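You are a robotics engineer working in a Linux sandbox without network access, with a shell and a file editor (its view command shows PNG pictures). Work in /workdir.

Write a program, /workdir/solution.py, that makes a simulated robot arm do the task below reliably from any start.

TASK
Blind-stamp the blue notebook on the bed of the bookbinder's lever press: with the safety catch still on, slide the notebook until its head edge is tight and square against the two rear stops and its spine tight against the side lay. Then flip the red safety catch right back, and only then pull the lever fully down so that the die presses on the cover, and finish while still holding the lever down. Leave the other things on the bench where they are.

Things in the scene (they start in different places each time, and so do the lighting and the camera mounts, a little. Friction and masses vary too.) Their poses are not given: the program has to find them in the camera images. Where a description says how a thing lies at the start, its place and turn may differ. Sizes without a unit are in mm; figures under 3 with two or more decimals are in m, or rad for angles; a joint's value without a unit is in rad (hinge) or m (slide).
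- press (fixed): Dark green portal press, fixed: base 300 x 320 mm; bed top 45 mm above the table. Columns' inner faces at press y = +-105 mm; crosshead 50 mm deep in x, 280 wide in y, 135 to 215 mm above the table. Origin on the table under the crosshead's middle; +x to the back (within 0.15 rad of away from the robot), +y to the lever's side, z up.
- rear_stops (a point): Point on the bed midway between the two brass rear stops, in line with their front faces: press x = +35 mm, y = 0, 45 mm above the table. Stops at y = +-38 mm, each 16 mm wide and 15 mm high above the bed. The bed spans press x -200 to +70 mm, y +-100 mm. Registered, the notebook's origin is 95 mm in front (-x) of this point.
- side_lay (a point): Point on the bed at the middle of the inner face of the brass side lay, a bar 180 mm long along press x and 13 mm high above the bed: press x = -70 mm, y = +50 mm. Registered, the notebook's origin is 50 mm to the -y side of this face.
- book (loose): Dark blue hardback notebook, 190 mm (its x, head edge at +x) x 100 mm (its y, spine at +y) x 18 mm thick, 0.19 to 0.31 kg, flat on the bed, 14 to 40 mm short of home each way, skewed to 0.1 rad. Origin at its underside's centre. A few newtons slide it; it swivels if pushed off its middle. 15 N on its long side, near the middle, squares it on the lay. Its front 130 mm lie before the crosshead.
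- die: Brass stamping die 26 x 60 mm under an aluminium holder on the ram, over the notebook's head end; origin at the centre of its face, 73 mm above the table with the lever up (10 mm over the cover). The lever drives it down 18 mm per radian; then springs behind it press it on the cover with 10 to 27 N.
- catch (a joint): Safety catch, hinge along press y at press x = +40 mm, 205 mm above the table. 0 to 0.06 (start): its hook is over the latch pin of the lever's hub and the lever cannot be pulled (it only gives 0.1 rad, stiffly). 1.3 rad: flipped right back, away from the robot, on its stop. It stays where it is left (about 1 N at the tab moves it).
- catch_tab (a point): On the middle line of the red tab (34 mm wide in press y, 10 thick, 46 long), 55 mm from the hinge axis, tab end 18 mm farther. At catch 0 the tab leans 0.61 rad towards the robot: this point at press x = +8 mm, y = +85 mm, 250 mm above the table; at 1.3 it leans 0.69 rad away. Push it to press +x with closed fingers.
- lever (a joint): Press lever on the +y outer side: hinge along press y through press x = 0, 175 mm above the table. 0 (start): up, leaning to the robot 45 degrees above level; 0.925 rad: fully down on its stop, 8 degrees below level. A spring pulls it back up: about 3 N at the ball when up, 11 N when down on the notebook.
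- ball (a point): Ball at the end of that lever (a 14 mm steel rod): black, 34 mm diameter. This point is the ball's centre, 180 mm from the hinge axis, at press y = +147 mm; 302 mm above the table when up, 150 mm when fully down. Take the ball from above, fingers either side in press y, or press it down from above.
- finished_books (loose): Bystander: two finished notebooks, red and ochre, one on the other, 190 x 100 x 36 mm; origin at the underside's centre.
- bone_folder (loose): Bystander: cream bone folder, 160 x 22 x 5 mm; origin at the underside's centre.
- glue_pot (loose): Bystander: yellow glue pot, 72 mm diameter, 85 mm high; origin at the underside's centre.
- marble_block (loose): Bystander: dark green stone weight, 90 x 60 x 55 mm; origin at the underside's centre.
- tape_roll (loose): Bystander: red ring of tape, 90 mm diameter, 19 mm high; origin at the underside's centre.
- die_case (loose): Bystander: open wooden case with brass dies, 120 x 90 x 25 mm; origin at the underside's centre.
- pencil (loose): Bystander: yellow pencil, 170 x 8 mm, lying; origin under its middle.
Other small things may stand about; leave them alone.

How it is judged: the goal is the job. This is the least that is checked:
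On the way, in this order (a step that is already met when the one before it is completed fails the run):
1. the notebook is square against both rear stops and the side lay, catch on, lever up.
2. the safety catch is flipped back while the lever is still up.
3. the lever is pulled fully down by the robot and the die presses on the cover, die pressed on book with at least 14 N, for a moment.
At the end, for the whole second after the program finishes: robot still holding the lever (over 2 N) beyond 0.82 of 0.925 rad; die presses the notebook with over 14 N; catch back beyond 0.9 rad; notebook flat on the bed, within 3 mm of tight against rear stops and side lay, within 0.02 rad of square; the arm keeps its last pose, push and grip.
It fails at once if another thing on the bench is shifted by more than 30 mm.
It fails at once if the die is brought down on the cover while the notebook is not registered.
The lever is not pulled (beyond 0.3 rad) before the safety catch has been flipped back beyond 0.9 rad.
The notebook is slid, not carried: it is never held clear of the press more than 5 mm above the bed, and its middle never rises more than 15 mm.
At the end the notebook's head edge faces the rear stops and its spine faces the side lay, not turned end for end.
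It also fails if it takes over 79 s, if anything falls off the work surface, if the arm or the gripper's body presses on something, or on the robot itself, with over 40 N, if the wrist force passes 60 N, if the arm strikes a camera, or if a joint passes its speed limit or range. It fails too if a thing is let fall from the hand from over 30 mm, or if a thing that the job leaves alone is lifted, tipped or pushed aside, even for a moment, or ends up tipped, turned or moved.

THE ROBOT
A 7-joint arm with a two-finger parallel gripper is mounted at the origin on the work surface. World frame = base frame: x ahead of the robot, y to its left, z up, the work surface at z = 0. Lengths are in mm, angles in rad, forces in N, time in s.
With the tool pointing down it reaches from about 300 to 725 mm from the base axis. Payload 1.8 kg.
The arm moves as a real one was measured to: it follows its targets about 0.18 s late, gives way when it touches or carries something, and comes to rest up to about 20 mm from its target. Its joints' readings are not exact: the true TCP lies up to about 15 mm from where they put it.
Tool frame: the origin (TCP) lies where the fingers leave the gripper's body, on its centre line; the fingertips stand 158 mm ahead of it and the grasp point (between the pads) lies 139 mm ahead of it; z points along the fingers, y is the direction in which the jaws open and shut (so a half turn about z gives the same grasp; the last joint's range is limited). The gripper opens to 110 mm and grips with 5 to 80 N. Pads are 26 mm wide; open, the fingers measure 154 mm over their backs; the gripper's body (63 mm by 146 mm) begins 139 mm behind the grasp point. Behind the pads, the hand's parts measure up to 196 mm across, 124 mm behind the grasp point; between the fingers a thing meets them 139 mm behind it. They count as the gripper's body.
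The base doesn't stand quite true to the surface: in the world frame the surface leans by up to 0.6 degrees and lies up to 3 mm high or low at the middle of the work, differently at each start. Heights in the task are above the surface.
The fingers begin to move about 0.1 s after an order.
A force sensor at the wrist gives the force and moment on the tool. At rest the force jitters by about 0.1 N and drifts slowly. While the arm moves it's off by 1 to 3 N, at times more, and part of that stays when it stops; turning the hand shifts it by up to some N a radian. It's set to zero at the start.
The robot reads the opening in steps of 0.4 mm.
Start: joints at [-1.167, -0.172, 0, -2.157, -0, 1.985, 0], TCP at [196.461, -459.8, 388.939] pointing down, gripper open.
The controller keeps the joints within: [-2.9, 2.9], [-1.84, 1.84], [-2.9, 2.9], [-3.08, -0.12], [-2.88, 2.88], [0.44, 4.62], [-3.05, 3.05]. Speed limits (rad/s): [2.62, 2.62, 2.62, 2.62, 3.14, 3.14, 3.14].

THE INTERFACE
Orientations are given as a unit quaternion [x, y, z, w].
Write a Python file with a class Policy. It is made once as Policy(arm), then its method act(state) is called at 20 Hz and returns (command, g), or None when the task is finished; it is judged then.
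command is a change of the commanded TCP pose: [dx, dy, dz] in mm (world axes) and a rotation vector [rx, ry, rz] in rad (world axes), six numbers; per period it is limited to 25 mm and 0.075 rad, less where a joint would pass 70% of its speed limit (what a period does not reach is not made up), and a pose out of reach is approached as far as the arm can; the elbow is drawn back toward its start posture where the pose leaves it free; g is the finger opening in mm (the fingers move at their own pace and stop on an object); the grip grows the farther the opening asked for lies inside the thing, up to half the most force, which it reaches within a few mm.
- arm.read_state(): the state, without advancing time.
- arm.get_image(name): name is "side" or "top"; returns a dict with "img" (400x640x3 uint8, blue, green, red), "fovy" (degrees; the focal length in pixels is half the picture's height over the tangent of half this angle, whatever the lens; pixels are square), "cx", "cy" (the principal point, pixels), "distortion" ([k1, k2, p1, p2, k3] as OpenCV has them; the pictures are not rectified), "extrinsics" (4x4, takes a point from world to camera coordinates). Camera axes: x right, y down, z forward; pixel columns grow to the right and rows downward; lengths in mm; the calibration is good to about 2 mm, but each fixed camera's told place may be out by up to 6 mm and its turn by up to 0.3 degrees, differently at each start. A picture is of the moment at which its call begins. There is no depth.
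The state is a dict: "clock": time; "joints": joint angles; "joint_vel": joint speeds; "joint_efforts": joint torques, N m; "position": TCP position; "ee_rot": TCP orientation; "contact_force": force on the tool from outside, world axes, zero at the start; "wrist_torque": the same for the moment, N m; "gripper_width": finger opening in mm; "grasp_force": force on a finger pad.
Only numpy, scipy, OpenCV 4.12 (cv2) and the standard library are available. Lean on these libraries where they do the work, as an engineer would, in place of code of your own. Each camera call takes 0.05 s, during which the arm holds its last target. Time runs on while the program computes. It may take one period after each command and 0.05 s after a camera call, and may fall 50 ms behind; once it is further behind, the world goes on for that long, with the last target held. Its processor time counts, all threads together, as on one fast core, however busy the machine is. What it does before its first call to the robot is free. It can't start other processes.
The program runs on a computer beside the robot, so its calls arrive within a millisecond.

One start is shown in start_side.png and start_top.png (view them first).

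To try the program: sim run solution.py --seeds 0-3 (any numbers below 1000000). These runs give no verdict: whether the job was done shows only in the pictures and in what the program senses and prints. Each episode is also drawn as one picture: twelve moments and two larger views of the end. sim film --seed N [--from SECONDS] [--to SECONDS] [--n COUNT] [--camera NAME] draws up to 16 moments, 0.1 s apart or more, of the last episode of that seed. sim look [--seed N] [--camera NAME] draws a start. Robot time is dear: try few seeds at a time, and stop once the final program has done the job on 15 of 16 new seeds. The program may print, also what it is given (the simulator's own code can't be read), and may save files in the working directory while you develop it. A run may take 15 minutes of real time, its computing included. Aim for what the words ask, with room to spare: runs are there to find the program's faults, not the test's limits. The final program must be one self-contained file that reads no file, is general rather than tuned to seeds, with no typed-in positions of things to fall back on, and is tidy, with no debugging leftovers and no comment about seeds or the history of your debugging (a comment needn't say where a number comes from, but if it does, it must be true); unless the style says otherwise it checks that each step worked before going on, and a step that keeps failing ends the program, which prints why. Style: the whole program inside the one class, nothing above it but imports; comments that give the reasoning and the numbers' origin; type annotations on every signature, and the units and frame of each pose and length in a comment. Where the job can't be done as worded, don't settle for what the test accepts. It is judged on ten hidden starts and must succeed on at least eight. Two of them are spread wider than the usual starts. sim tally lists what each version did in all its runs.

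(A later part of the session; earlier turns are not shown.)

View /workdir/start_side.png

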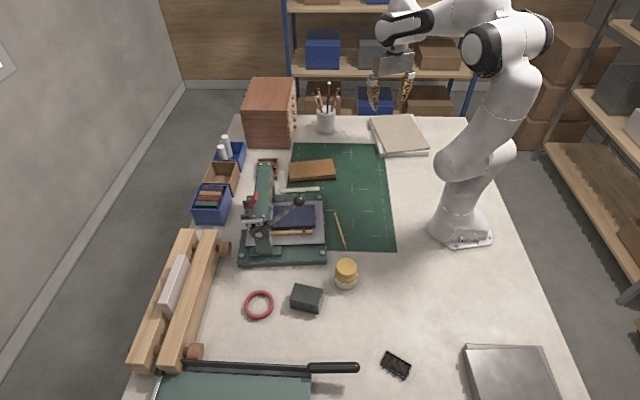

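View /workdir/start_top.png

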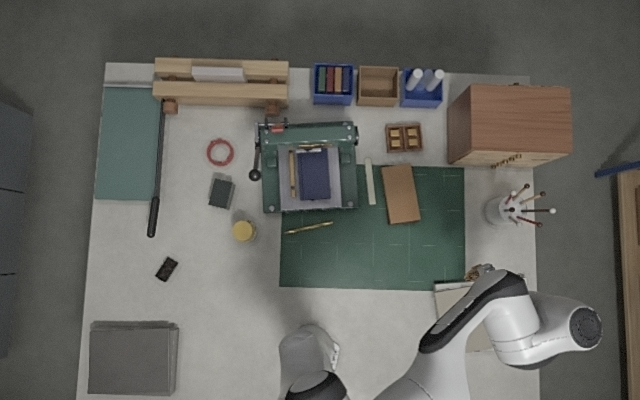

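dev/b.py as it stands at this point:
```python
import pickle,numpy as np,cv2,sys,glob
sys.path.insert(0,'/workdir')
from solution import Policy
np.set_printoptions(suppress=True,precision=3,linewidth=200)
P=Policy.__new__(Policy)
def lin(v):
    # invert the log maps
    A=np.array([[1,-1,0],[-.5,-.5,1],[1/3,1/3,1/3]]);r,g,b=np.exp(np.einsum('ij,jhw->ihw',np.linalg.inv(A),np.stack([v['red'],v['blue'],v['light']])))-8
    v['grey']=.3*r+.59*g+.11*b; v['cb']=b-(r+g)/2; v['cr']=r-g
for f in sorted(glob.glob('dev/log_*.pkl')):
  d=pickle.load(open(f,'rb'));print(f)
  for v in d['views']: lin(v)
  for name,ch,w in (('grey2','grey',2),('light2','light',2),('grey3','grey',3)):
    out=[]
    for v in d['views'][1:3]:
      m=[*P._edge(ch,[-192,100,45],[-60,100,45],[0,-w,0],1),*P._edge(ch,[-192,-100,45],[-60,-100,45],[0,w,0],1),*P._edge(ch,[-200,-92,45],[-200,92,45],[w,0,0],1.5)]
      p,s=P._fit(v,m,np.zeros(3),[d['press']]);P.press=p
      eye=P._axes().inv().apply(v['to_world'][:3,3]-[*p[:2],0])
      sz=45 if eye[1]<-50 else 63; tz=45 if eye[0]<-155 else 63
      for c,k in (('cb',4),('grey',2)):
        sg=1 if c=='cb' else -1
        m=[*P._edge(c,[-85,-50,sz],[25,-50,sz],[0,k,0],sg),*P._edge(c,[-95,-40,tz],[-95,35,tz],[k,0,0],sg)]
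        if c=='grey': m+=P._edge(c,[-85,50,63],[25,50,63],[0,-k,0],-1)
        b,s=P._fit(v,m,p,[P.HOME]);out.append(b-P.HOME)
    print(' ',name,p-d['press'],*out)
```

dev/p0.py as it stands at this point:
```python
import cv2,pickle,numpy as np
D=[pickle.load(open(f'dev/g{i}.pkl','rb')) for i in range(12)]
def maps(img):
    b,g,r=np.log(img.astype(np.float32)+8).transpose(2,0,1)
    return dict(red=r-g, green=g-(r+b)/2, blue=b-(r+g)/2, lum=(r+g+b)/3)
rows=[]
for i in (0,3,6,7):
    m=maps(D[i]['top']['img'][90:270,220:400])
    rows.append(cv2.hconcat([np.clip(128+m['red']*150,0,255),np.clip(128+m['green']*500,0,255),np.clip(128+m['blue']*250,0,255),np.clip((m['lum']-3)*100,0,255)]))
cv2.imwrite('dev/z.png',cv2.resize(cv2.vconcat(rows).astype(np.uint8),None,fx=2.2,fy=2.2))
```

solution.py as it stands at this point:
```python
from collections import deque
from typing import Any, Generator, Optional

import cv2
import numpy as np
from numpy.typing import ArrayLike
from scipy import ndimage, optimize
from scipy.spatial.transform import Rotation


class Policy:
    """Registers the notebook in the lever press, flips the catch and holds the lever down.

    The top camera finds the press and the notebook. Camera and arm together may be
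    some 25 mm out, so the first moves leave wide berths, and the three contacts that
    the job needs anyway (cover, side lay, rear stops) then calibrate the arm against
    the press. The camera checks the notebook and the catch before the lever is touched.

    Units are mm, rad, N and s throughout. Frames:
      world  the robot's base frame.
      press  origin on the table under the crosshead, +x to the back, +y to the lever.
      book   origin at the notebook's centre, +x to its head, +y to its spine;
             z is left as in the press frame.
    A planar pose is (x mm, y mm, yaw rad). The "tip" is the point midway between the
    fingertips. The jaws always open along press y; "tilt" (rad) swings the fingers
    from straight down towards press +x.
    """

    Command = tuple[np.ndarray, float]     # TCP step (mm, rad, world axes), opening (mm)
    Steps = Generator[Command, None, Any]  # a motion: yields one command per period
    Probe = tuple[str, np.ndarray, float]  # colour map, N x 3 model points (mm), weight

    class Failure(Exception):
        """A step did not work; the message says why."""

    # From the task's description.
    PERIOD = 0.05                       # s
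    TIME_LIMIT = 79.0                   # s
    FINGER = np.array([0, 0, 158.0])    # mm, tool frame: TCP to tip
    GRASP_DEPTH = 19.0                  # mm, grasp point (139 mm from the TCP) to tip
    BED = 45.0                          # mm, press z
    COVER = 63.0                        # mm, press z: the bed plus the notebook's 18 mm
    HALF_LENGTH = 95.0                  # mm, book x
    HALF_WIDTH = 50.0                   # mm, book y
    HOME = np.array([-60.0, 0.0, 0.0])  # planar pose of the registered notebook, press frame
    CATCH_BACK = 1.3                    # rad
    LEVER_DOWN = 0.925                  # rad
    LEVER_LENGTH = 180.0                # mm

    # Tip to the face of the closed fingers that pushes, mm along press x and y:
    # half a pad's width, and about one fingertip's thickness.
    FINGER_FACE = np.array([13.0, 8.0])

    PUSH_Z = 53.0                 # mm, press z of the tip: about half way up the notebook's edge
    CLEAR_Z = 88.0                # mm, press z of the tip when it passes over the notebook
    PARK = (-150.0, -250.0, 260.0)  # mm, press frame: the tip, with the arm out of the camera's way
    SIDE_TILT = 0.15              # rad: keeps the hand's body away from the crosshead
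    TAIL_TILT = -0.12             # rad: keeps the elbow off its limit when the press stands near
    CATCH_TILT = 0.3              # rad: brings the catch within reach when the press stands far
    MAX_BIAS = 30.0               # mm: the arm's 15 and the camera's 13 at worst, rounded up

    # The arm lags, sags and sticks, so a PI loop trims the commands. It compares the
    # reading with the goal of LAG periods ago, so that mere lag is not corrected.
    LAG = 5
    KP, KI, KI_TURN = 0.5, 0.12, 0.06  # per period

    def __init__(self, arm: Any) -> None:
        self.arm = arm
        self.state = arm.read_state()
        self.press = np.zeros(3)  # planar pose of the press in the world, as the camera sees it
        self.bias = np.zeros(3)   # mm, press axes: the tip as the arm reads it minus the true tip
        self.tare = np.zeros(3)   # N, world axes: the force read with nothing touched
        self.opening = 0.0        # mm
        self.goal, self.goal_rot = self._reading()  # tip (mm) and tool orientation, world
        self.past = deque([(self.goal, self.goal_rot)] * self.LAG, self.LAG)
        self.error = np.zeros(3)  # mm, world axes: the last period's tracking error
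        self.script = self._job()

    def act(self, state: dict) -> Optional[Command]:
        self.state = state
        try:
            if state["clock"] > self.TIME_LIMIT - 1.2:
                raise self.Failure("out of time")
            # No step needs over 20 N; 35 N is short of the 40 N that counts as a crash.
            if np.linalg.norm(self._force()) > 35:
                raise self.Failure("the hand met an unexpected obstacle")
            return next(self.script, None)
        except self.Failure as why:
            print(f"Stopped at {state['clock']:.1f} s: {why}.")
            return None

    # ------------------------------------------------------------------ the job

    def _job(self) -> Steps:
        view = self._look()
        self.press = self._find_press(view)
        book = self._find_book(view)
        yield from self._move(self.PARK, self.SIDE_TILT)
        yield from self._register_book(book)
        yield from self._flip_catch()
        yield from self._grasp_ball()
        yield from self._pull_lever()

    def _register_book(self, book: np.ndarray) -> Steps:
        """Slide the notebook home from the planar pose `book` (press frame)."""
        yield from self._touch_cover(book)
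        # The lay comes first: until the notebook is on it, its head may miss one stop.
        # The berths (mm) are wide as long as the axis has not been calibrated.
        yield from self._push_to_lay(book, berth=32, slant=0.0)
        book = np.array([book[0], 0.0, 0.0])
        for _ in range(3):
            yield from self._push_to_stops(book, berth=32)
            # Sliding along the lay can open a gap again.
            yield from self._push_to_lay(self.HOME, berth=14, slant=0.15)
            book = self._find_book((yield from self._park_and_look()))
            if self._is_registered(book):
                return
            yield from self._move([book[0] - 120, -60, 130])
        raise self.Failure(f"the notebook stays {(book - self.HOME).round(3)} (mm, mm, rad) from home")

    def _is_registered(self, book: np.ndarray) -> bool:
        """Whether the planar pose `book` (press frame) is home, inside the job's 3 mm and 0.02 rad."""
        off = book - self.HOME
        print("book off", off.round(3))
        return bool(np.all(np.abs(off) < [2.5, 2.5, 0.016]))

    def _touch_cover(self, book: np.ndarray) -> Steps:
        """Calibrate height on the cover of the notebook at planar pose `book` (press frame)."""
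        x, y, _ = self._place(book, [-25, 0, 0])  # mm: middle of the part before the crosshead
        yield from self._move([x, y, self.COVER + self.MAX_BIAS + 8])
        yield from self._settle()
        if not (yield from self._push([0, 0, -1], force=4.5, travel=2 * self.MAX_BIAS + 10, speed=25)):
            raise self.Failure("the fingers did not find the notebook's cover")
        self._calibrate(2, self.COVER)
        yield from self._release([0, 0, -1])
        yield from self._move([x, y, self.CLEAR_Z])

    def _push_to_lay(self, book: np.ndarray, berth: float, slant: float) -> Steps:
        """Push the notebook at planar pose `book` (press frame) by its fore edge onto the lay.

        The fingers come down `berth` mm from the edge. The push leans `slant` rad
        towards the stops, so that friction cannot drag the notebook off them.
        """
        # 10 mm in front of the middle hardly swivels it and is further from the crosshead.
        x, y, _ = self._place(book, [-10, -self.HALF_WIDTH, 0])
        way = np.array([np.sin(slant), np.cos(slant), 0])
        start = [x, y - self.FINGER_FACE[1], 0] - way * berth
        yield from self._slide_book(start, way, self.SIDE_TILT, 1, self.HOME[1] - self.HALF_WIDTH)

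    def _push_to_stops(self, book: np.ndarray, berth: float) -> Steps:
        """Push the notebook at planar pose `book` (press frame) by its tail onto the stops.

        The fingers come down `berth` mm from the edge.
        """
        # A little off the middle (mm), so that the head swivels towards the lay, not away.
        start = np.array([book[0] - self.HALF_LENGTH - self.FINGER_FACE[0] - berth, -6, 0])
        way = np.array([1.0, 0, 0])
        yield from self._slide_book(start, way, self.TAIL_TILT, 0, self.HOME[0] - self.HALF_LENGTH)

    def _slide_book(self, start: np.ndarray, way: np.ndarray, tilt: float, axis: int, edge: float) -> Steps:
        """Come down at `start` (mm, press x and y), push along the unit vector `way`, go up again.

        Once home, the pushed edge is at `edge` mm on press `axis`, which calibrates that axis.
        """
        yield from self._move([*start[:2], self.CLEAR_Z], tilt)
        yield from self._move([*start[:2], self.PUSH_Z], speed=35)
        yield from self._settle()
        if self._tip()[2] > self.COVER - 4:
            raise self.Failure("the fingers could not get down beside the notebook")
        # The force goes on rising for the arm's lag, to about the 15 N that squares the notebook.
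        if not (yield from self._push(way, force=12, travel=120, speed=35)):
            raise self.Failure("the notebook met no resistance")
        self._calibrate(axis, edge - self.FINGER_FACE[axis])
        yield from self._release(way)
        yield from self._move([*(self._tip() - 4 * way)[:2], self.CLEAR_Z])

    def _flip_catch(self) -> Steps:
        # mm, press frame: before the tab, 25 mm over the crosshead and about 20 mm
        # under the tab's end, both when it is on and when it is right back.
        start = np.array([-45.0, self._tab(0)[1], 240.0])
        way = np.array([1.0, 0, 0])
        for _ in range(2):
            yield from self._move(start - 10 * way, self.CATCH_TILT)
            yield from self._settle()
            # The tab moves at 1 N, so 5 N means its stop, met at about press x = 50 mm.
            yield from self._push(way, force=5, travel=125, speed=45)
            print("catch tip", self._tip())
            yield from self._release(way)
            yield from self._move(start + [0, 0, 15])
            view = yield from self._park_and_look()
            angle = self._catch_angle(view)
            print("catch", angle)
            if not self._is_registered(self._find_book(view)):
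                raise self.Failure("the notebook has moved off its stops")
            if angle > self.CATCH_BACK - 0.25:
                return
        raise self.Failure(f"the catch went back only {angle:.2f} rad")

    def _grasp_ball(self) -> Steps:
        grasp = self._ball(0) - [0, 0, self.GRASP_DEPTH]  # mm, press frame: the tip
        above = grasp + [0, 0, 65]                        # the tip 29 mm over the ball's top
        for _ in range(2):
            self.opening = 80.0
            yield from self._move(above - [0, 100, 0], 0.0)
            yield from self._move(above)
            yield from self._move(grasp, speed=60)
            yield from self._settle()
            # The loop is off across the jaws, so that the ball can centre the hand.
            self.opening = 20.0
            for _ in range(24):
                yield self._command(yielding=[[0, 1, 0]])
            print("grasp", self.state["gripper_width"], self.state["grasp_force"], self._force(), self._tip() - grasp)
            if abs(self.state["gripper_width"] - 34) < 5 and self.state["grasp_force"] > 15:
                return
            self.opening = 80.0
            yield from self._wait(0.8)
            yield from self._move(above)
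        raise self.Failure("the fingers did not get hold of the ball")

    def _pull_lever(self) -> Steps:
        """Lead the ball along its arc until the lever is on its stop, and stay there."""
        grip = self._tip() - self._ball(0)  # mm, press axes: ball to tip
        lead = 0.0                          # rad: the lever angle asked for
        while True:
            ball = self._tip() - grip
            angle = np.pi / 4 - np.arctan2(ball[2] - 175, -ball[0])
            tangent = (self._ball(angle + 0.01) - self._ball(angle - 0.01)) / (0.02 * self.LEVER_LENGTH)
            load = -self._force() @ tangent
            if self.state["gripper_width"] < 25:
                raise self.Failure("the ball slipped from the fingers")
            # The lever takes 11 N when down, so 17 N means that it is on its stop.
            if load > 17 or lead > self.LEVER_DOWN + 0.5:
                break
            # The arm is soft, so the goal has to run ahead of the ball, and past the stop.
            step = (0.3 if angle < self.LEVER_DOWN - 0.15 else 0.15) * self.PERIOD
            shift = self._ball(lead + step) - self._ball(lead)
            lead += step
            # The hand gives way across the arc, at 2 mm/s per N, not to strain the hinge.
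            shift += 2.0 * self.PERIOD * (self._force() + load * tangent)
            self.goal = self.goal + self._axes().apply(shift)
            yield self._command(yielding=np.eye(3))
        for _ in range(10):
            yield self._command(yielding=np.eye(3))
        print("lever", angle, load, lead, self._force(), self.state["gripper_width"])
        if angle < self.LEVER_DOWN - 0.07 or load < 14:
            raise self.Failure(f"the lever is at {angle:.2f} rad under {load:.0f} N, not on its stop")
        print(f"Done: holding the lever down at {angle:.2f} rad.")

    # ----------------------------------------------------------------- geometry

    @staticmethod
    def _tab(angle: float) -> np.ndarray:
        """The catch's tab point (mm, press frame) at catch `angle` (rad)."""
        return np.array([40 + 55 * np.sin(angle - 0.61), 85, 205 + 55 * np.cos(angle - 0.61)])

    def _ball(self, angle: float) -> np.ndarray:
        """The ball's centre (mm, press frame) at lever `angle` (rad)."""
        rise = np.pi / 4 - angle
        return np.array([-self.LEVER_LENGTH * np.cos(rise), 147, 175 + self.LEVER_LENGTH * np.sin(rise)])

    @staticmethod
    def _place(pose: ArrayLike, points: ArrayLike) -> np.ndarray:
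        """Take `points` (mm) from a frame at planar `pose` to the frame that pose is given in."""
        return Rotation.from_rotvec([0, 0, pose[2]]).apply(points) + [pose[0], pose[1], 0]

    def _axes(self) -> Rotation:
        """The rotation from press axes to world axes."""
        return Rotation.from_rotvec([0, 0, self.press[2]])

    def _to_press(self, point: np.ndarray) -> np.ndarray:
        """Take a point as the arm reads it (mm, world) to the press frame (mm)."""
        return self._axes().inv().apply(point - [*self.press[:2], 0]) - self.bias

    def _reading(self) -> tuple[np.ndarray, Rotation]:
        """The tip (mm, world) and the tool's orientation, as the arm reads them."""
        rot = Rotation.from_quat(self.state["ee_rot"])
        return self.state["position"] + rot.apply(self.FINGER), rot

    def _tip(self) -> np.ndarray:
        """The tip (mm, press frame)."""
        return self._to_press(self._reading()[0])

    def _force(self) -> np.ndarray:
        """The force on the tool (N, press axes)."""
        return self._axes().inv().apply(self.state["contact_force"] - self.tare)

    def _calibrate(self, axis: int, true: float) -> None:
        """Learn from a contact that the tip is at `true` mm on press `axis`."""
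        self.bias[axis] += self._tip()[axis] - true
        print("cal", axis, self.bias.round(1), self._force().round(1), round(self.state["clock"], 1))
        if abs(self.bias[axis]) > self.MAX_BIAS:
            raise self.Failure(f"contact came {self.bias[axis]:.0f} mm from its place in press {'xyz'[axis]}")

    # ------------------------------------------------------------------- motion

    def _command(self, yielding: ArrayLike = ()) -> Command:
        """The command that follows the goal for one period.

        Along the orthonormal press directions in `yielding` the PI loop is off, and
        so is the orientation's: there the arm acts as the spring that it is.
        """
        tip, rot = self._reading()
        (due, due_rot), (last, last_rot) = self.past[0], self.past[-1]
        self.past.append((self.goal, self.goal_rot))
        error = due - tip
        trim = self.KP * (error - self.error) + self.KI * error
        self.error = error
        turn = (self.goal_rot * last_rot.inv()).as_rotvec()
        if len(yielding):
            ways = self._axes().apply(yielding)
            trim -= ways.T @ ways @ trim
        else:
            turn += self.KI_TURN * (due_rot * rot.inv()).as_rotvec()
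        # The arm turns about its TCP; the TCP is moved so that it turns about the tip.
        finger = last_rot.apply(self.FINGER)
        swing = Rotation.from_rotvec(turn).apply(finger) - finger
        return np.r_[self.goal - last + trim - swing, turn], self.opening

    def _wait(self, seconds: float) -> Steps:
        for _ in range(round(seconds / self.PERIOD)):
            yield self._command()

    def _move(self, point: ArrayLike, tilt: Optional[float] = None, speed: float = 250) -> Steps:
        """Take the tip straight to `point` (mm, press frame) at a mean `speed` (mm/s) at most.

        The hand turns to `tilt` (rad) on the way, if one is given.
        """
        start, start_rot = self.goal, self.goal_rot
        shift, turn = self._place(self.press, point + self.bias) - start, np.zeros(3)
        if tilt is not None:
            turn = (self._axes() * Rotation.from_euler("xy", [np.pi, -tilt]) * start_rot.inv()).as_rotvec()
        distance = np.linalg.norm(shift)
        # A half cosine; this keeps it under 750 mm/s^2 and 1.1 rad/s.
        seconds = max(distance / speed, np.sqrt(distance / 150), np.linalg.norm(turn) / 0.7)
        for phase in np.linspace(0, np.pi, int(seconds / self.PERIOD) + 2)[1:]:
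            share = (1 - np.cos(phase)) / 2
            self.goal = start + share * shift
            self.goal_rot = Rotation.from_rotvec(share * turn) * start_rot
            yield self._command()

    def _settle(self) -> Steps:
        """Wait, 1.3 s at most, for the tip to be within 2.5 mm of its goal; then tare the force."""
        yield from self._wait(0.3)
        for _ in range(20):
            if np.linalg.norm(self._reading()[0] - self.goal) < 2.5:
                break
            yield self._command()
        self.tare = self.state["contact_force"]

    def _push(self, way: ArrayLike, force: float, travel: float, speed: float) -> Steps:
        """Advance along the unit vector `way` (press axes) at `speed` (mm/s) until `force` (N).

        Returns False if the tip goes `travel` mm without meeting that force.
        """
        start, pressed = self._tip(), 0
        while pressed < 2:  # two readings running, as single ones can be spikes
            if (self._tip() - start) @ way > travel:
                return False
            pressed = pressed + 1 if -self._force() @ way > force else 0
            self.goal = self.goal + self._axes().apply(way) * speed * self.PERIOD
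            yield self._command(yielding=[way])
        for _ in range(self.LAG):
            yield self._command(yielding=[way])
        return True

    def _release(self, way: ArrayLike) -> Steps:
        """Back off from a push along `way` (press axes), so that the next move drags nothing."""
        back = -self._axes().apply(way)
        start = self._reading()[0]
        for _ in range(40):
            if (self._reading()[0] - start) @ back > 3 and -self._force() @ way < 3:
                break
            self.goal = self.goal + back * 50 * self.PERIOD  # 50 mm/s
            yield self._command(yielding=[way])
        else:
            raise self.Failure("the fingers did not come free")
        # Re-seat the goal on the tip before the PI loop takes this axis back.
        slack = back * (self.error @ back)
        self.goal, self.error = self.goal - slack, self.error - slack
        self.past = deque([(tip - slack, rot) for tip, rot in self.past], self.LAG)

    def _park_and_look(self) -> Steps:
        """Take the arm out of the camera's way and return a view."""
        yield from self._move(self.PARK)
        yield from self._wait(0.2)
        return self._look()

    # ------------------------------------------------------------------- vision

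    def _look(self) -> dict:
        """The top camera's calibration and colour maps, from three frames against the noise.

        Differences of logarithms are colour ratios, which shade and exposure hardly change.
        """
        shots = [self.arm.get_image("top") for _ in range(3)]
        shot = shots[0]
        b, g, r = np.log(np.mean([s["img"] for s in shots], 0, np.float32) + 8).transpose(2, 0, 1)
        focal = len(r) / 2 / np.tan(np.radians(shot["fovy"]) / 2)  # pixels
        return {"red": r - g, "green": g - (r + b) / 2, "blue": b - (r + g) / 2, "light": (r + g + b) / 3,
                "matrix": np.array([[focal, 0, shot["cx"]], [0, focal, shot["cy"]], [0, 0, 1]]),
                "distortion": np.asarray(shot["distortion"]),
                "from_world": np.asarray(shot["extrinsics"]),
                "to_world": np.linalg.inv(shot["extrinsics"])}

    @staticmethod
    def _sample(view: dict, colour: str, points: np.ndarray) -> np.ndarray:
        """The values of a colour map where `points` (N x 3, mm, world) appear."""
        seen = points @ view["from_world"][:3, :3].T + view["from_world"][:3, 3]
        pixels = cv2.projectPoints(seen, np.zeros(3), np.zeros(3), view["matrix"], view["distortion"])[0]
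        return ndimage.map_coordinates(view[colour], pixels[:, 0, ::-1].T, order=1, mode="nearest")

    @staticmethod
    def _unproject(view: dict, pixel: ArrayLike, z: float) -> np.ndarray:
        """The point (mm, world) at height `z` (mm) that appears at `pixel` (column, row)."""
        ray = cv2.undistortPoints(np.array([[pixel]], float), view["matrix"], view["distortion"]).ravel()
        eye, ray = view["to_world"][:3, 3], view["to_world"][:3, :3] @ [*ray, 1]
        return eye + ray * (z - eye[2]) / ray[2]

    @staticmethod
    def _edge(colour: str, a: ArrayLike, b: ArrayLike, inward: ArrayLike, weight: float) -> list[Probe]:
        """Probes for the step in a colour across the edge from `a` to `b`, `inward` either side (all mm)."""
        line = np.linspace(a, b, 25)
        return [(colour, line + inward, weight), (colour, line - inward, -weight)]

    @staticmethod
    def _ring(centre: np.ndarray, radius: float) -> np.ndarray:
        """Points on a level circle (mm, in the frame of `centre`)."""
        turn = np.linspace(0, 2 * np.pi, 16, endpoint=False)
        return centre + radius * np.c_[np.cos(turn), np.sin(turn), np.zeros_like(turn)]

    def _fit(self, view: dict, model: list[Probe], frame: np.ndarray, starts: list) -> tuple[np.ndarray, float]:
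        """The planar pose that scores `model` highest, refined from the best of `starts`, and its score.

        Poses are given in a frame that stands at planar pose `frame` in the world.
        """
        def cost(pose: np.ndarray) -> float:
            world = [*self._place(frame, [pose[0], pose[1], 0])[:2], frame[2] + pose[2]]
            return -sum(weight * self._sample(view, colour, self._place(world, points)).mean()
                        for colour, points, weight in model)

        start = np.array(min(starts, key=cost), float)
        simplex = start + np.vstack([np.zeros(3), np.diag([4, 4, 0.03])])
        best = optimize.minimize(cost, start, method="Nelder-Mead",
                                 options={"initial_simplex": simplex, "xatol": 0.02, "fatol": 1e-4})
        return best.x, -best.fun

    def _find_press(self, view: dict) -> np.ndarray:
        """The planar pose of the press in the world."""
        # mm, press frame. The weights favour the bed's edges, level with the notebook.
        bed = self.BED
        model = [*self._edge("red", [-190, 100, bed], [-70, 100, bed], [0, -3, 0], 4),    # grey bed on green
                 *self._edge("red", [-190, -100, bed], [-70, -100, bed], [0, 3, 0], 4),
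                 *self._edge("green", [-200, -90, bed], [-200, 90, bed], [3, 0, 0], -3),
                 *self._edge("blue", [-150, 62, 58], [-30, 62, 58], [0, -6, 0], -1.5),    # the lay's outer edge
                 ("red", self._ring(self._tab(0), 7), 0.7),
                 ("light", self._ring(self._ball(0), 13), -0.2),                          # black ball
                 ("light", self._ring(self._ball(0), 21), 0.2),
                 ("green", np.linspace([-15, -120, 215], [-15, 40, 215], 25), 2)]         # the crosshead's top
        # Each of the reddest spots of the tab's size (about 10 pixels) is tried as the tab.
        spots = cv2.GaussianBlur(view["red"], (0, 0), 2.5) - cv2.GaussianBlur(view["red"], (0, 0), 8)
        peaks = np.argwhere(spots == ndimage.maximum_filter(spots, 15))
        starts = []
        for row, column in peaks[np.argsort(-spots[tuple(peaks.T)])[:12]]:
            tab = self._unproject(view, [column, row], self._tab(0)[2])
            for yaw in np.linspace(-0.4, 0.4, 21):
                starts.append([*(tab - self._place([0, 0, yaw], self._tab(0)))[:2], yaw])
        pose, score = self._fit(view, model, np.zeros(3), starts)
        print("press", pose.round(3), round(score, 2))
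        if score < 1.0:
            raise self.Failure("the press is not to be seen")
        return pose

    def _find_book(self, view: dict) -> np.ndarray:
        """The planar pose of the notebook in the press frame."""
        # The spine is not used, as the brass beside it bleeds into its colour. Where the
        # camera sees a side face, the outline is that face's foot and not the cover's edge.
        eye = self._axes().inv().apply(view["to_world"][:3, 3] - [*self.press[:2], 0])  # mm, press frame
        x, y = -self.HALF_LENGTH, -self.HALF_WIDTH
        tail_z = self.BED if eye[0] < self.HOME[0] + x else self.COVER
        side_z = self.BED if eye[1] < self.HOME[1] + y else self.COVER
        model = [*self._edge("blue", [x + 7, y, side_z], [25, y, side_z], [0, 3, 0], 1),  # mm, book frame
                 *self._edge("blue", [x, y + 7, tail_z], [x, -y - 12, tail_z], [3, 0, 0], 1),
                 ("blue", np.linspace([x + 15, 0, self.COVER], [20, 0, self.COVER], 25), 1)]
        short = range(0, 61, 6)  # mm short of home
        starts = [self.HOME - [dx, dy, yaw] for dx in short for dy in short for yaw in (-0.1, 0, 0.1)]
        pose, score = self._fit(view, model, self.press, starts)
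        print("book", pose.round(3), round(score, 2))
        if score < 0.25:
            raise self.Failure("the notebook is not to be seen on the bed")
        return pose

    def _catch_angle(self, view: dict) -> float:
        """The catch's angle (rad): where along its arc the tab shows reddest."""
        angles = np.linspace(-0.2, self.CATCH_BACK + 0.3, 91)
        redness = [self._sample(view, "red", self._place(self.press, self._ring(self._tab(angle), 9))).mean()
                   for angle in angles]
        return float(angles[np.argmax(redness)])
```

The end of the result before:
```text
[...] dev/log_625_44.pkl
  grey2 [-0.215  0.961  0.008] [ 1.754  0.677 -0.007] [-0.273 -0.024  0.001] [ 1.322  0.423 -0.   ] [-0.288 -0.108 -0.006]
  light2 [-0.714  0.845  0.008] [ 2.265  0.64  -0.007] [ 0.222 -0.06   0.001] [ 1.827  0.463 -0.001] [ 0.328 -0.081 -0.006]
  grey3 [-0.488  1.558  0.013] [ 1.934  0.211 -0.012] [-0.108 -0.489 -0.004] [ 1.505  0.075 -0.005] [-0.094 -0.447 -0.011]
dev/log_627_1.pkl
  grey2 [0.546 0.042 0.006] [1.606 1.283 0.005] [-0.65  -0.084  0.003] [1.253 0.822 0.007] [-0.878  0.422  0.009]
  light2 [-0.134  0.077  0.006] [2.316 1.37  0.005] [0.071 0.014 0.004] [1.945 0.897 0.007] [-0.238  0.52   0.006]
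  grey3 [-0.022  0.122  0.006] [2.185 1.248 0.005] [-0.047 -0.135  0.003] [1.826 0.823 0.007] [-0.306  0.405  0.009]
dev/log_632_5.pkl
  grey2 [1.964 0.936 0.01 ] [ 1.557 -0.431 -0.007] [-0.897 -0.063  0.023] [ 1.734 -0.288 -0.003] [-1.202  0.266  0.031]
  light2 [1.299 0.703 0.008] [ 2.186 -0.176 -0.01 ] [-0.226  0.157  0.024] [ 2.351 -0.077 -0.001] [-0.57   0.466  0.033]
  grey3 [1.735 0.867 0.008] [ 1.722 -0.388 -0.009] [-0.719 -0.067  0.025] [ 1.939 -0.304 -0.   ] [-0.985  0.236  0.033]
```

```bash
cd /workdir; cat > dev/c.py <<'E'
exec(open('dev/b.py').read().split('for f in')[0])
from scipy import optimize
def refine(v,ch,edges,pose,frame,reach,pw):
    for it in range(3):
        A=[];y=[]
        t=np.linspace(-reach,reach,25)
        for a,b,n in edges:
            pts=np.linspace(a,b,50);n=np.array(n,float)
            G=(pts[:,None]+t[:,None]*n).reshape(-1,3)
            pr=P._sample(v,ch,P._place(frame,P._place(pose,G))).reshape(50,-1)
            g=np.clip(np.diff(pr,axis=1),0,None)**pw+1e-9
            y+=list(g@((t[1:]+t[:-1])/2)/g.sum(1));A+=list(np.c_[np.tile(n[:2],(50,1)),np.cross(pts,n)[:,2]])
        A=np.array(A);y=np.array(y)
        s=optimize.least_squares(lambda x:A@x-y,np.zeros(3),loss='soft_l1',f_scale=.5,x_scale=[1,1,.01]).x
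        pose=np.r_[P._place(pose,[s[0],s[1],0])[:2],pose[2]+s[2]]
    return pose
if __name__=='__main__':
 for pw,ch in ((1,'grey'),(2,'grey'),(2,'light')):
  print(pw,ch)
  for f in sorted(glob.glob('dev/log_*.pkl')):
    d=pickle.load(open(f,'rb'));out=[]
    for v in d['views'][1:3]:
      lin(v)
      p=refine(v,ch,[([-192,100,45],[-40,100,45],[0,-1,0]),([-192,-100,45],[-40,-100,45],[0,1,0]),([-200,-92,45],[-200,92,45],[1,0,0])],d['press'],np.zeros(3),6,pw)
      b=refine(v,'cb',[([-85,-50,63],[25,-50,63],[0,1,0]),([-95,-40,63],[-95,35,63],[1,0,0])],P.HOME,p,10,pw)
      b2=refine(v,'cb',[([-85,-50,63],[25,-50,63],[0,1,0]),([-85,50,63],[25,50,63],[0,-1,0]),([-95,-40,63],[-95,35,63],[1,0,0])],P.HOME,p,10,pw)
      out+=[b-P.HOME,b2-P.HOME]
    print(' ',p-d['press'],'|',out[0],out[2],'|',out[1],out[3])
E
python3 dev/c.py
```

```text
1 grey
  [ 1.086 -0.735 -0.003] | [ 0.183  0.81  -0.001] [0.048 0.822 0.004] | [ 0.177 -0.894 -0.003] [ 0.06  -0.902  0.002]
  [0.653 0.969 0.006] | [ 0.2   -0.076 -0.009] [ 0.037 -0.071 -0.01 ] | [ 0.171 -1.351 -0.005] [ 0.005 -1.426 -0.006]
  [-0.579  1.356  0.012] | [-0.462  0.366 -0.006] [-0.36   0.321 -0.006] | [-0.47  -1.238 -0.005] [-0.372 -1.263 -0.004]
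  [-0.256  0.081  0.006] | [ 0.472  0.767 -0.006] [0.583 1.407 0.001] | [ 0.454 -1.24  -0.006] [ 0.557 -0.738  0.005]
  [1.616 0.898 0.009] | [-0.421 -0.149 -0.005] [-0.293 -0.236 -0.005] | [-0.427 -1.392 -0.001] [-0.3   -1.388 -0.001]
2 grey
  [ 1.299 -0.96  -0.004] | [-0.016  1.02  -0.001] [-0.123  1.074  0.005] | [-0.015 -0.47  -0.002] [-0.11  -0.356  0.004]
  [0.94  0.725 0.005] | [-0.131  0.094 -0.009] [-0.293  0.072 -0.01 ] | [-0.166 -0.894 -0.005] [-0.326 -1.005 -0.007]
  [-0.324  1.053  0.01 ] | [-0.716  0.633 -0.005] [-0.637  0.573 -0.005] | [-0.727 -0.653 -0.003] [-0.643 -0.74  -0.004]
  [ 0.015 -0.125  0.006] | [ 0.213  1.062 -0.007] [0.296 1.616 0.   ] | [ 0.199 -0.715 -0.005] [ 0.269 -0.242  0.004]
  [1.865 0.677 0.009] | [-0.736 -0.011 -0.006] [-0.585 -0.03  -0.006] | [-0.735 -0.956 -0.002] [-0.592 -0.889 -0.002]
2 light
  [ 0.246 -0.989 -0.003] | [1.077 1.098 0.   ] [0.923 1.088 0.005] | [ 1.079 -0.398 -0.002] [ 0.933 -0.342  0.004]
  [0.507 0.948 0.006] | [ 0.338 -0.007 -0.01 ] [ 0.167 -0.019 -0.011] | [ 0.301 -0.996 -0.006] [ 0.133 -1.096 -0.008]
  [-0.806  0.94   0.01 ] | [-0.22   0.63  -0.005] [-0.146  0.584 -0.005] | [-0.231 -0.656 -0.002] [-0.151 -0.729 -0.004]
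  [-0.741  0.056  0.006] | [ 0.9    0.947 -0.007] [1.064 1.507 0.001] | [ 0.887 -0.829 -0.005] [ 1.039 -0.351  0.004]
  [1.143 0.907 0.01 ] | [-0.029 -0.163 -0.007] [ 0.157 -0.151 -0.007] | [-0.028 -1.108 -0.003] [ 0.15  -1.01  -0.002]
```

```bash
cd /workdir; python3 - <<'E'
import cv2,glob,pickle,numpy as np
from solution import Policy
P=Policy.__new__(Policy)
cv2.imwrite('dev/z.png',cv2.resize(cv2.vconcat([cv2.imread(f) for f in sorted(glob.glob('dev/end_*.png'))[:2]]),None,fx=4,fy=4,interpolation=cv2.INTER_CUBIC))
for f in sorted(glob.glob('dev/log_*.pkl')):
    d=pickle.load(open(f,'rb'));o=[]
    for v in d['views'][1:3]:
        A=np.linspace(-.6,1.9,101)
        r=np.array([P._sample(v,'red',P._place(d['press'],P._ring(P._tab(a),6))).mean() for a in A])
        w=np.clip(r-.6*r.max(),0,None);o+=[round(r.max(),2),round(A@w/w.sum(),2)]
    print(f,o)
E
```

View /workdir/dev/z.png

```text
dev/log_567_-41.pkl [np.float32(0.55), np.float64(0.08), np.float32(0.75), np.float64(1.34)]
dev/log_577_-16.pkl [np.float32(0.48), np.float64(0.07), np.float32(0.81), np.float64(1.35)]
dev/log_625_44.pkl [np.float32(0.48), np.float64(0.04), np.float32(0.75), np.float64(1.33)]
dev/log_627_1.pkl [np.float32(0.51), np.float64(0.07), np.float32(0.7), np.float64(1.32)]
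dev/log_632_5.pkl [np.float32(0.5), np.float64(0.07), np.float32(0.79), np.float64(1.34)]
```

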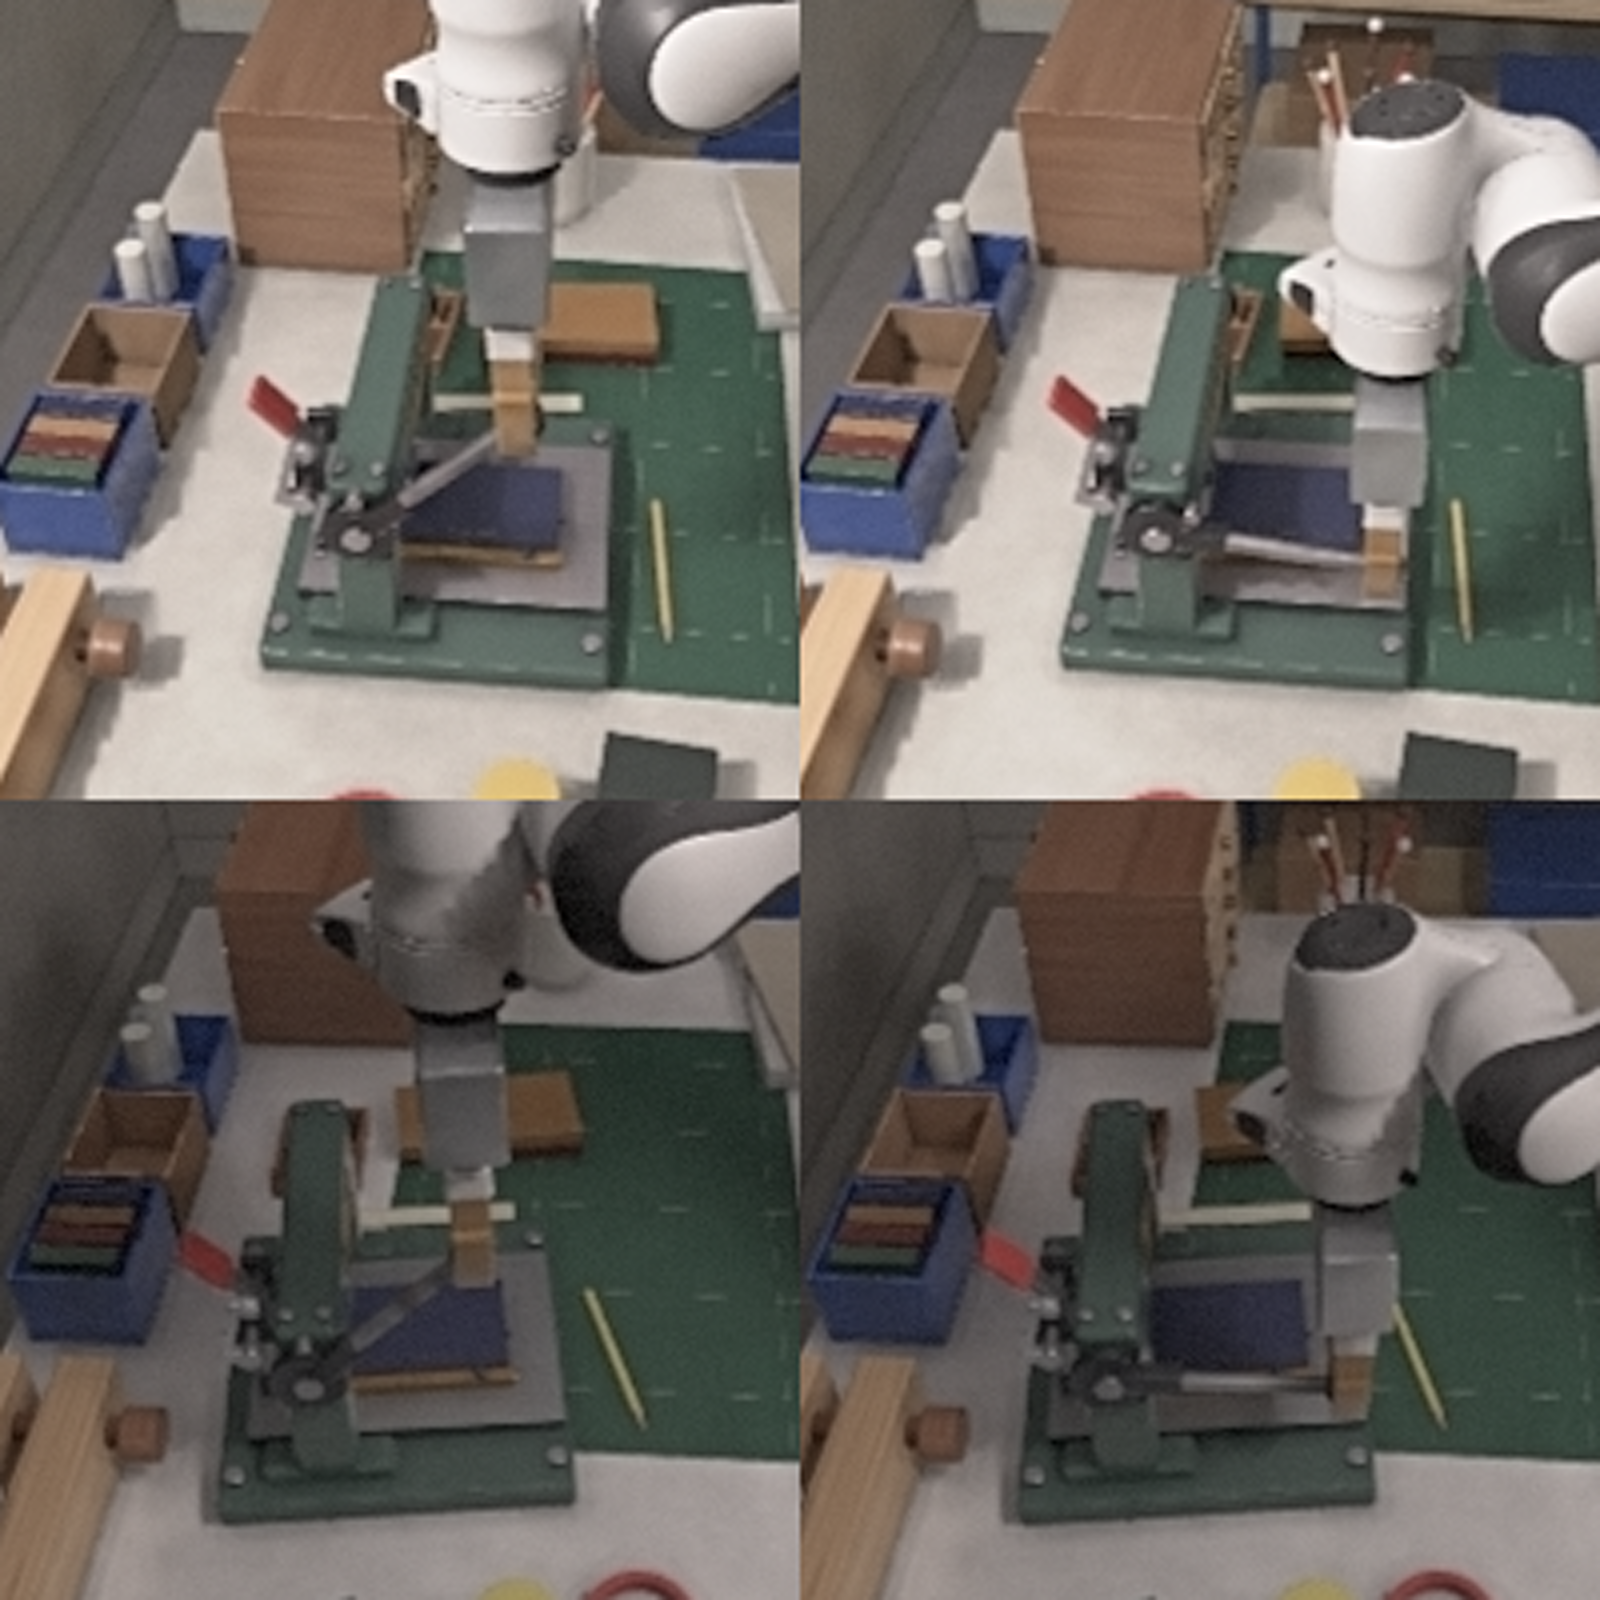

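```bash
cd /workdir; python3 - <<'E'
import re
s=open('solution.py').read()
def rep(a,b):
    global s
    assert s.count(a)==1,a
    s=s.replace(a,b)
def between(a,b,new):
    global s
    i=s.index(a);j=s.index(b,i) if b else len(s)
    s=s[:i]+new+s[j:]
s=re.sub(r'(?m)^ +print\("(book|catch|grasp|lever|cal|press).*\n','',s)
rep("""    Probe = tuple[str, np.ndarray, float]  # colour map, N x 3 model points (mm), weight
""","""    Probe = tuple[str, np.ndarray, float]  # colour map, N x 3 model points (mm), weight
    Edge = tuple[list, list, list]         # two ends (mm) and the inward unit normal
""")
rep("""    # half a pad's width, and about one fingertip's thickness.
    FINGER_FACE = np.array([13.0, 8.0])""","""    # half a pad's width, and an estimate of one fingertip's thickness.
    FINGER_FACE = np.array([13.0, 12.0])""")
between("    PUSH_Z = 53.0","    # The arm lags","""    PUSH_Z = 53.0                   # mm, press z of the tip: about half way up the notebook's edge
    CLEAR_Z = 88.0                  # mm, press z of the tip when it passes over the notebook
    PARK = (-150.0, -250.0, 260.0)  # mm, press frame: the tip, with the arm out of the camera's way
    SIDE_TILT = 0.15                # rad: keeps the hand's body away from the crosshead
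    TAIL_TILT = -0.12               # rad: keeps the elbow off its limit when the press stands near
    CATCH_TILT = 0.3                # rad: brings the catch within reach when the press stands far
    MAX_BIAS = 30.0                 # mm: the arm's 15 and the camera's 6 + 7 (0.3 degrees), rounded up

""")
rep("some 25 mm out","nearly 30 mm out")
between("        for _ in range(3):\n            yield from self._push_to_stops","    def _touch_cover","""        for _ in range(2):
            yield from self._push_to_stops(book, berth=32)
            # Sliding along the lay can open a gap again.
            yield from self._push_to_lay(self.HOME, berth=14, slant=0.15)
            book = self._find_book((yield from self._park_and_look()))
            off = book - self.HOME
            # Inside the job's 3 mm and 0.02 rad, and twice the camera's own scatter.
            if np.all(np.abs(off) < [2.5, 2.5, 0.016]):
                print(f"Notebook registered, seen {off[0]:.1f} mm, {off[1]:.1f} mm, {off[2]:.3f} rad from home.")
                return
        raise self.Failure(f"the notebook stays {off[0]:.1f} mm, {off[1]:.1f} mm, {off[2]:.3f} rad from home")

""")
between("    def _flip_catch","    def _grasp_ball",'''    def _flip_catch(self) -> Steps:
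        """Push the catch's tab back onto its stop with closed fingers."""
        # mm, press frame: before the tab, 25 mm over the crosshead and about 20 mm
        # under the tab's end, both when it is on and when it is right back.
        start = np.array([-55.0, self._tab(0)[1], 240.0])
        way = np.array([1.0, 0, 0])
        for _ in range(2):
            yield from self._move(start, self.CATCH_TILT)
            yield from self._settle()
            # The tab moves at 1 N, so 5 N means its stop, due with the tip at press x = 53 mm.
            yield from self._push(way, force=5, travel=125, speed=45)
            yield from self._release(way)
            yield from self._move(start + [10, 0, 15])
            angle = self._catch_angle((yield from self._park_and_look()))
            if angle > self.CATCH_BACK - 0.15:
                print(f"Catch flipped back, seen at {angle:.2f} rad.")
                return
        raise self.Failure(f"the catch went back only {angle:.2f} rad")

''')
rep("""    def _grasp_ball(self) -> Steps:
""","""    def _grasp_ball(self) -> Steps:
        \"\"\"Take the lever's ball from above, fingers either side in press y.\"\"\"
""")
rep("""            self.opening = 80.0
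            yield from self._move(above - [0, 100, 0], 0.0)""","""            self.opening = 80.0  # mm: 23 to spare on each side of the ball
            # The hand gains its height 100 mm beside the lever before it crosses over.
            yield from self._move(above - [0, 100, 0], 0.0)""")
rep("""            self.opening = 20.0
            for _ in range(24):
                yield self._command(yielding=[[0, 1, 0]])
            if abs(self.state["gripper_width"] - 34) < 5 and self.state["grasp_force"] > 15:""","""            self.opening = 20.0  # mm: well inside the ball, for the full grip
            yield from self._wait(1.2, yielding=[[0, 1, 0]])
            if self._holds_ball():""")
between("    def _pull_lever","    # ----------------------------------------------------------------- geometry",'''    def _holds_ball(self) -> bool:
        # Under the grip the 34 mm ball reads as 30 mm; the rod is 14 mm.
        return 25 < self.state["gripper_width"] < 38 and self.state["grasp_force"] > 15

    def _pull_lever(self) -> Steps:
        """Lead the ball along its arc until the lever has rested on its stop for half a second."""
        grip = self._tip() - self._ball(0)  # mm, press axes: ball to tip
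        lead = 0.0                          # rad: the lever angle asked for
        rested = 0.0                        # s
        while rested < 0.5:
            if not self._holds_ball():
                raise self.Failure("the ball slipped from the fingers")
            ball = self._tip() - grip - self.LEVER_HINGE  # mm, press axes, from the hinge
            angle = np.pi / 4 - np.arctan2(ball[2], -ball[0])
            tangent = np.array([-ball[2], 0, ball[0]]) / np.hypot(ball[0], ball[2])
            load = -self._force() @ tangent
            # The lever takes 11 N when down and the sensor may be 3 N off, so 17 N means the stop.
            if load > 17 and angle > self.LEVER_DOWN - 0.07:
                rested += self.PERIOD
            elif load > 28 or lead > self.LEVER_DOWN + 0.6:
                raise self.Failure(f"the lever is at {angle:.2f} rad under {load:.0f} N, not on its stop")
            else:
                # The arm is soft, so the goal has to run ahead of the ball, and past the stop.
                step = (0.3 if angle < self.LEVER_DOWN - 0.15 else 0.12) * self.PERIOD  # from rad/s
                shift = self._ball(lead + step) - self._ball(lead)
                # The hand gives way across the arc, at 2 mm/s per N, not to strain the hinge.
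                shift += 2.0 * self.PERIOD * (self._force() + load * tangent)
                self.goal = self.goal + self._axes().apply(shift)
                lead, rested = lead + step, 0.0
            yield self._command(yielding=np.eye(3))
        print(f"Done: holding the lever down at {angle:.2f} rad with {load:.0f} N.")

''')
rep("""    LEVER_LENGTH = 180.0                # mm
""","""    LEVER_LENGTH = 180.0                # mm
    LEVER_HINGE = np.array([0, 147.0, 175.0])  # mm, press frame, in the plane of the ball's arc
""")
rep("np.array([-self.LEVER_LENGTH * np.cos(rise), 147, 175 + self.LEVER_LENGTH * np.sin(rise)])","self.LEVER_HINGE + self.LEVER_LENGTH * np.array([-np.cos(rise), 0, np.sin(rise)])")
rep("""    def _wait(self, seconds: float) -> Steps:
        for _ in range(round(seconds / self.PERIOD)):
            yield self._command()""","""    def _wait(self, seconds: float, yielding: ArrayLike = ()) -> Steps:
        \"\"\"Keep the goal where it is.\"\"\"
        for _ in range(round(seconds / self.PERIOD)):
            yield self._command(yielding)""")
rep("""        for _ in range(self.LAG):
            yield self._command(yielding=[way])
""","""        yield from self._wait(self.LAG * self.PERIOD, yielding=[way])
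""")
rep("""        for _ in range(40):
            if (self._reading()[0] - start)""","""        for _ in range(50):
            # Free: 3 mm back and under 3 N, the most that the sensor is usually off.
            if (self._reading()[0] - start)""")
rep("# No step needs over 20 N; 35 N","# No step needs over about 20 N; 35 N")
between("        Differences of logarithms","                \"matrix\"",'''        The ratios (differences of logarithms) hardly change with shade and exposure, and
        serve to find things. "grey" and "tint" are linear, so blur does not shift their edges.
        """
        shots = [self.arm.get_image("top") for _ in range(3)]
        shot = shots[0]
        image = np.mean([s["img"] for s in shots], 0, np.float32)
        b, g, r = np.log(image + 8).transpose(2, 0, 1)  # the 8 tames the noise in black
        focal = len(image) / 2 / np.tan(np.radians(shot["fovy"]) / 2)  # pixels
        return {"red": r - g, "green": g - (r + b) / 2, "blue": b - (r + g) / 2, "light": (r + g + b) / 3,
                "grey": cv2.cvtColor(image, cv2.COLOR_BGR2GRAY), "tint": image @ [1, -0.5, -0.5],
''')
rep("    def _edge(colour: str, a: ArrayLike, b: ArrayLike, inward: ArrayLike, weight: float) -> list[Probe]:\n        \"\"\"Probes for the step in a colour across the edge from `a` to `b`, `inward` either side (all mm).\"\"\"\n        line = np.linspace(a, b, 25)\n",
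"    def _step(colour: str, edge: Edge, weight: float, gap: float = 3) -> list[Probe]:\n        \"\"\"Probes for the step in a colour across `edge`, `gap` mm either side of it.\"\"\"\n        line, inward = np.linspace(edge[0], edge[1], 25), gap * np.array(edge[2])\n")
between("    def _find_press","        # Each of the reddest",'''    def _snap(self, view: dict, colour: str, edges: list[Edge], reach: float,
              frame: np.ndarray, pose: np.ndarray) -> np.ndarray:
        """Refine the planar `pose` to a fraction of a pixel on `edges`, across which `colour` rises inwards.

        Edges are sought within `reach` mm. `pose` is in a frame at planar pose `frame` in the world.
        """
        points = np.vstack([np.linspace(a, b, 50) for a, b, _ in edges])
        normals = np.repeat([normal for _, _, normal in edges], 50, axis=0)
        across = np.linspace(-reach, reach, 25)
        grid = (points[:, None] + across[:, None] * normals[:, None]).reshape(-1, 3)
        # How far each point moves along its normal per unit of x, y and yaw.
        jacobian = np.c_[normals[:, :2], np.cross(points, normals)[:, 2]]

        def misfit(change: np.ndarray, found: np.ndarray) -> np.ndarray:
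            return jacobian @ change - found

        for _ in range(3):
            profiles = self._sample(view, colour, self._place(frame, self._place(pose, grid)))
            rise = np.clip(np.diff(profiles.reshape(len(points), -1)), 1e-3, None) ** 2
            found = rise @ (across[1:] + across[:-1]) / 2 / rise.sum(1)  # mm: the middle of each rise
            dx, dy, turn = optimize.least_squares(misfit, np.zeros(3), args=(found,), loss="soft_l1",
                                                  f_scale=0.5, x_scale=[1, 1, 0.01]).x
            pose = np.r_[self._place(pose, [dx, dy, 0])[:2], pose[2] + turn]
        return pose

    def _find_press(self, view: dict) -> np.ndarray:
        """The planar pose of the press in the world."""
        # mm, press frame: the edges of the grey bed on the green base, and the lay's outer edge.
        left = ([-192, 100, self.BED], [-40, 100, self.BED], [0, -1, 0])
        right = ([-192, -100, self.BED], [-40, -100, self.BED], [0, 1, 0])
        front = ([-200, -92, self.BED], [-200, 92, self.BED], [1, 0, 0])
        lay = ([-150, 62, 58], [-30, 62, 58], [0, -1, 0])
        # The weights bring the features' contrasts to a like size.
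        model = [*self._step("red", left, 4), *self._step("red", right, 4), *self._step("green", front, -3),
                 *self._step("blue", lay, -1.5, gap=6),
                 ("red", self._ring(self._tab(0), 7), 0.7),
                 ("light", self._ring(self._ball(0), 13), -0.2),  # the black ball, inside its outline
                 ("light", self._ring(self._ball(0), 21), 0.2),   # and outside
                 ("green", np.linspace([-15, -120, 215], [-15, 40, 215], 25), 2)]  # the crosshead's top
''')
between("        if score < 1.0:",None,'''        if score < 1.0:  # about half of what the press scores
            raise self.Failure("the press is not to be seen")
        return self._snap(view, "grey", [left, right, front], 6, np.zeros(3), pose)

    def _find_book(self, view: dict) -> np.ndarray:
        """The planar pose of the notebook in the press frame."""
        # mm, book frame: the cover's edges as far as the crosshead does not hide them.
        x, y, z = self.HALF_LENGTH, self.HALF_WIDTH, self.COVER
        edges = [([10 - x, -y, z], [25, -y, z], [0, 1, 0]),
                 ([10 - x, y, z], [25, y, z], [0, -1, 0]),
                 ([-x, 10 - y, z], [-x, y - 15, z], [1, 0, 0])]
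        model = [probe for edge in edges for probe in self._step("blue", edge, 1)]
        model.append(("blue", np.linspace([15 - x, 0, z], [20, 0, z], 25), 1))
        short = range(0, 61, 6)  # mm short of home
        starts = [self.HOME - [dx, dy, yaw] for dx in short for dy in short for yaw in (-0.1, 0, 0.1)]
        pose, score = self._fit(view, model, self.press, starts)
        if score < 0.3:  # under half of what the notebook scores
            raise self.Failure("the notebook is not to be seen on the bed")
        return self._snap(view, "tint", edges, 10, self.press, pose)

    def _catch_angle(self, view: dict) -> float:
        """The catch's angle (rad): the middle of the red stretch on the tab's arc."""
        angles = np.linspace(-0.6, self.CATCH_BACK + 0.6, 101)
        redness = np.array([self._sample(view, "red", self._place(self.press, self._ring(self._tab(angle), 6))).mean()
                            for angle in angles])
        if redness.max() < 0.2:  # the tab gives about 0.5 or more
            raise self.Failure("the catch's tab is not to be seen")
        return float(np.average(angles, weights=np.clip(redness - 0.6 * redness.max(), 0, None)))
''')
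open('solution.py','w').write(s)
E
cat > dev/off.py <<'E'
import sys,pickle,time,numpy as np,cv2
sys.path.insert(0,'/workdir')
from solution import Policy
np.set_printoptions(suppress=True,precision=3)
class Q(Policy):
    def _fit(s,*a):
        r=super()._fit(*a);s.sc.append(round(float(r[1]),2));s.c.append(r[0]);return r
for i in range(12):
    d=pickle.load(open(f'dev/g{i}.pkl','rb'))
    class A:
        def read_state(s):return d['st']
        def get_image(s,n):return d[n]
    p=Q(A());p.sc=[];p.c=[];t=time.time();v=p._look();p.press=p._find_press(v);b=p._find_book(v)
    print(p.press,p.press-p.c[0],b-p.HOME,b-p.c[1],p.sc,round(p._catch_angle(v),2),round(time.time()-t,2))
E
python3 dev/off.py
```

```text
[578.909 -15.581  -0.146] [0.796 0.545 0.005] [-17.269 -14.193   0.053] [0.418 2.725 0.   ] [2.2, 0.66] 0.07 0.36
[624.71   45.699   0.137] [0.18  0.458 0.007] [-25.383 -28.584  -0.021] [ 0.679  1.419 -0.006] [2.15, 0.64] 0.06 0.35
[634.659   6.659  -0.121] [-0.105 -0.695 -0.004] [-28.492 -32.904   0.035] [ 1.598  1.657 -0.008] [2.15, 0.7] 0.06 0.35
[569.07  -41.938   0.026] [ 1.484 -0.798 -0.002] [-28.542 -28.048  -0.067] [ 2.802  0.089 -0.016] [2.26, 0.64] 0.05 0.35
[627.486   0.942  -0.132] [-0.008  0.41   0.01 ] [-20.159 -29.612  -0.071] [ 1.22   0.22  -0.006] [2.01, 0.62] 0.08 0.37
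[645.451  -2.209  -0.064] [-0.487 -0.77  -0.007] [-30.96  -30.105  -0.11 ] [ 1.184  1.291 -0.014] [2.43, 0.68] 0.02 0.38
[571.55   32.232  -0.033] [-0.422  0.607  0.013] [-12.54  -22.525  -0.046] [ 0.801  0.568 -0.018] [1.53, 0.51] 0.13 0.35
[539.942  87.203  -0.079] [ 1.158 -0.323  0.   ] [-25.746 -15.387   0.081] [1.78  1.59  0.001] [2.06, 0.58] 0.02 0.35
[539.865  64.479   0.084] [ 0.217 -0.567  0.002] [-15.79  -29.583  -0.025] [ 0.094 -0.735  0.001] [2.37, 0.65] 0.06 0.36
[579.321 -17.264   0.082] [0.672 0.759 0.008] [-18.726 -14.328   0.097] [-0.015  2.226 -0.002] [2.28, 0.65] 0.04 0.34
[634.503 -41.431  -0.106] [-0.096  0.277  0.008] [-21.865 -36.517   0.069] [1.147 0.707 0.004] [1.66, 0.57] 0.06 0.33
[609.243  96.575  -0.139] [ 0.085 -0.454  0.001] [-27.789 -13.521  -0.069] [-0.048  0.63   0.004] [2.09, 0.7] 0.01 0.34
```

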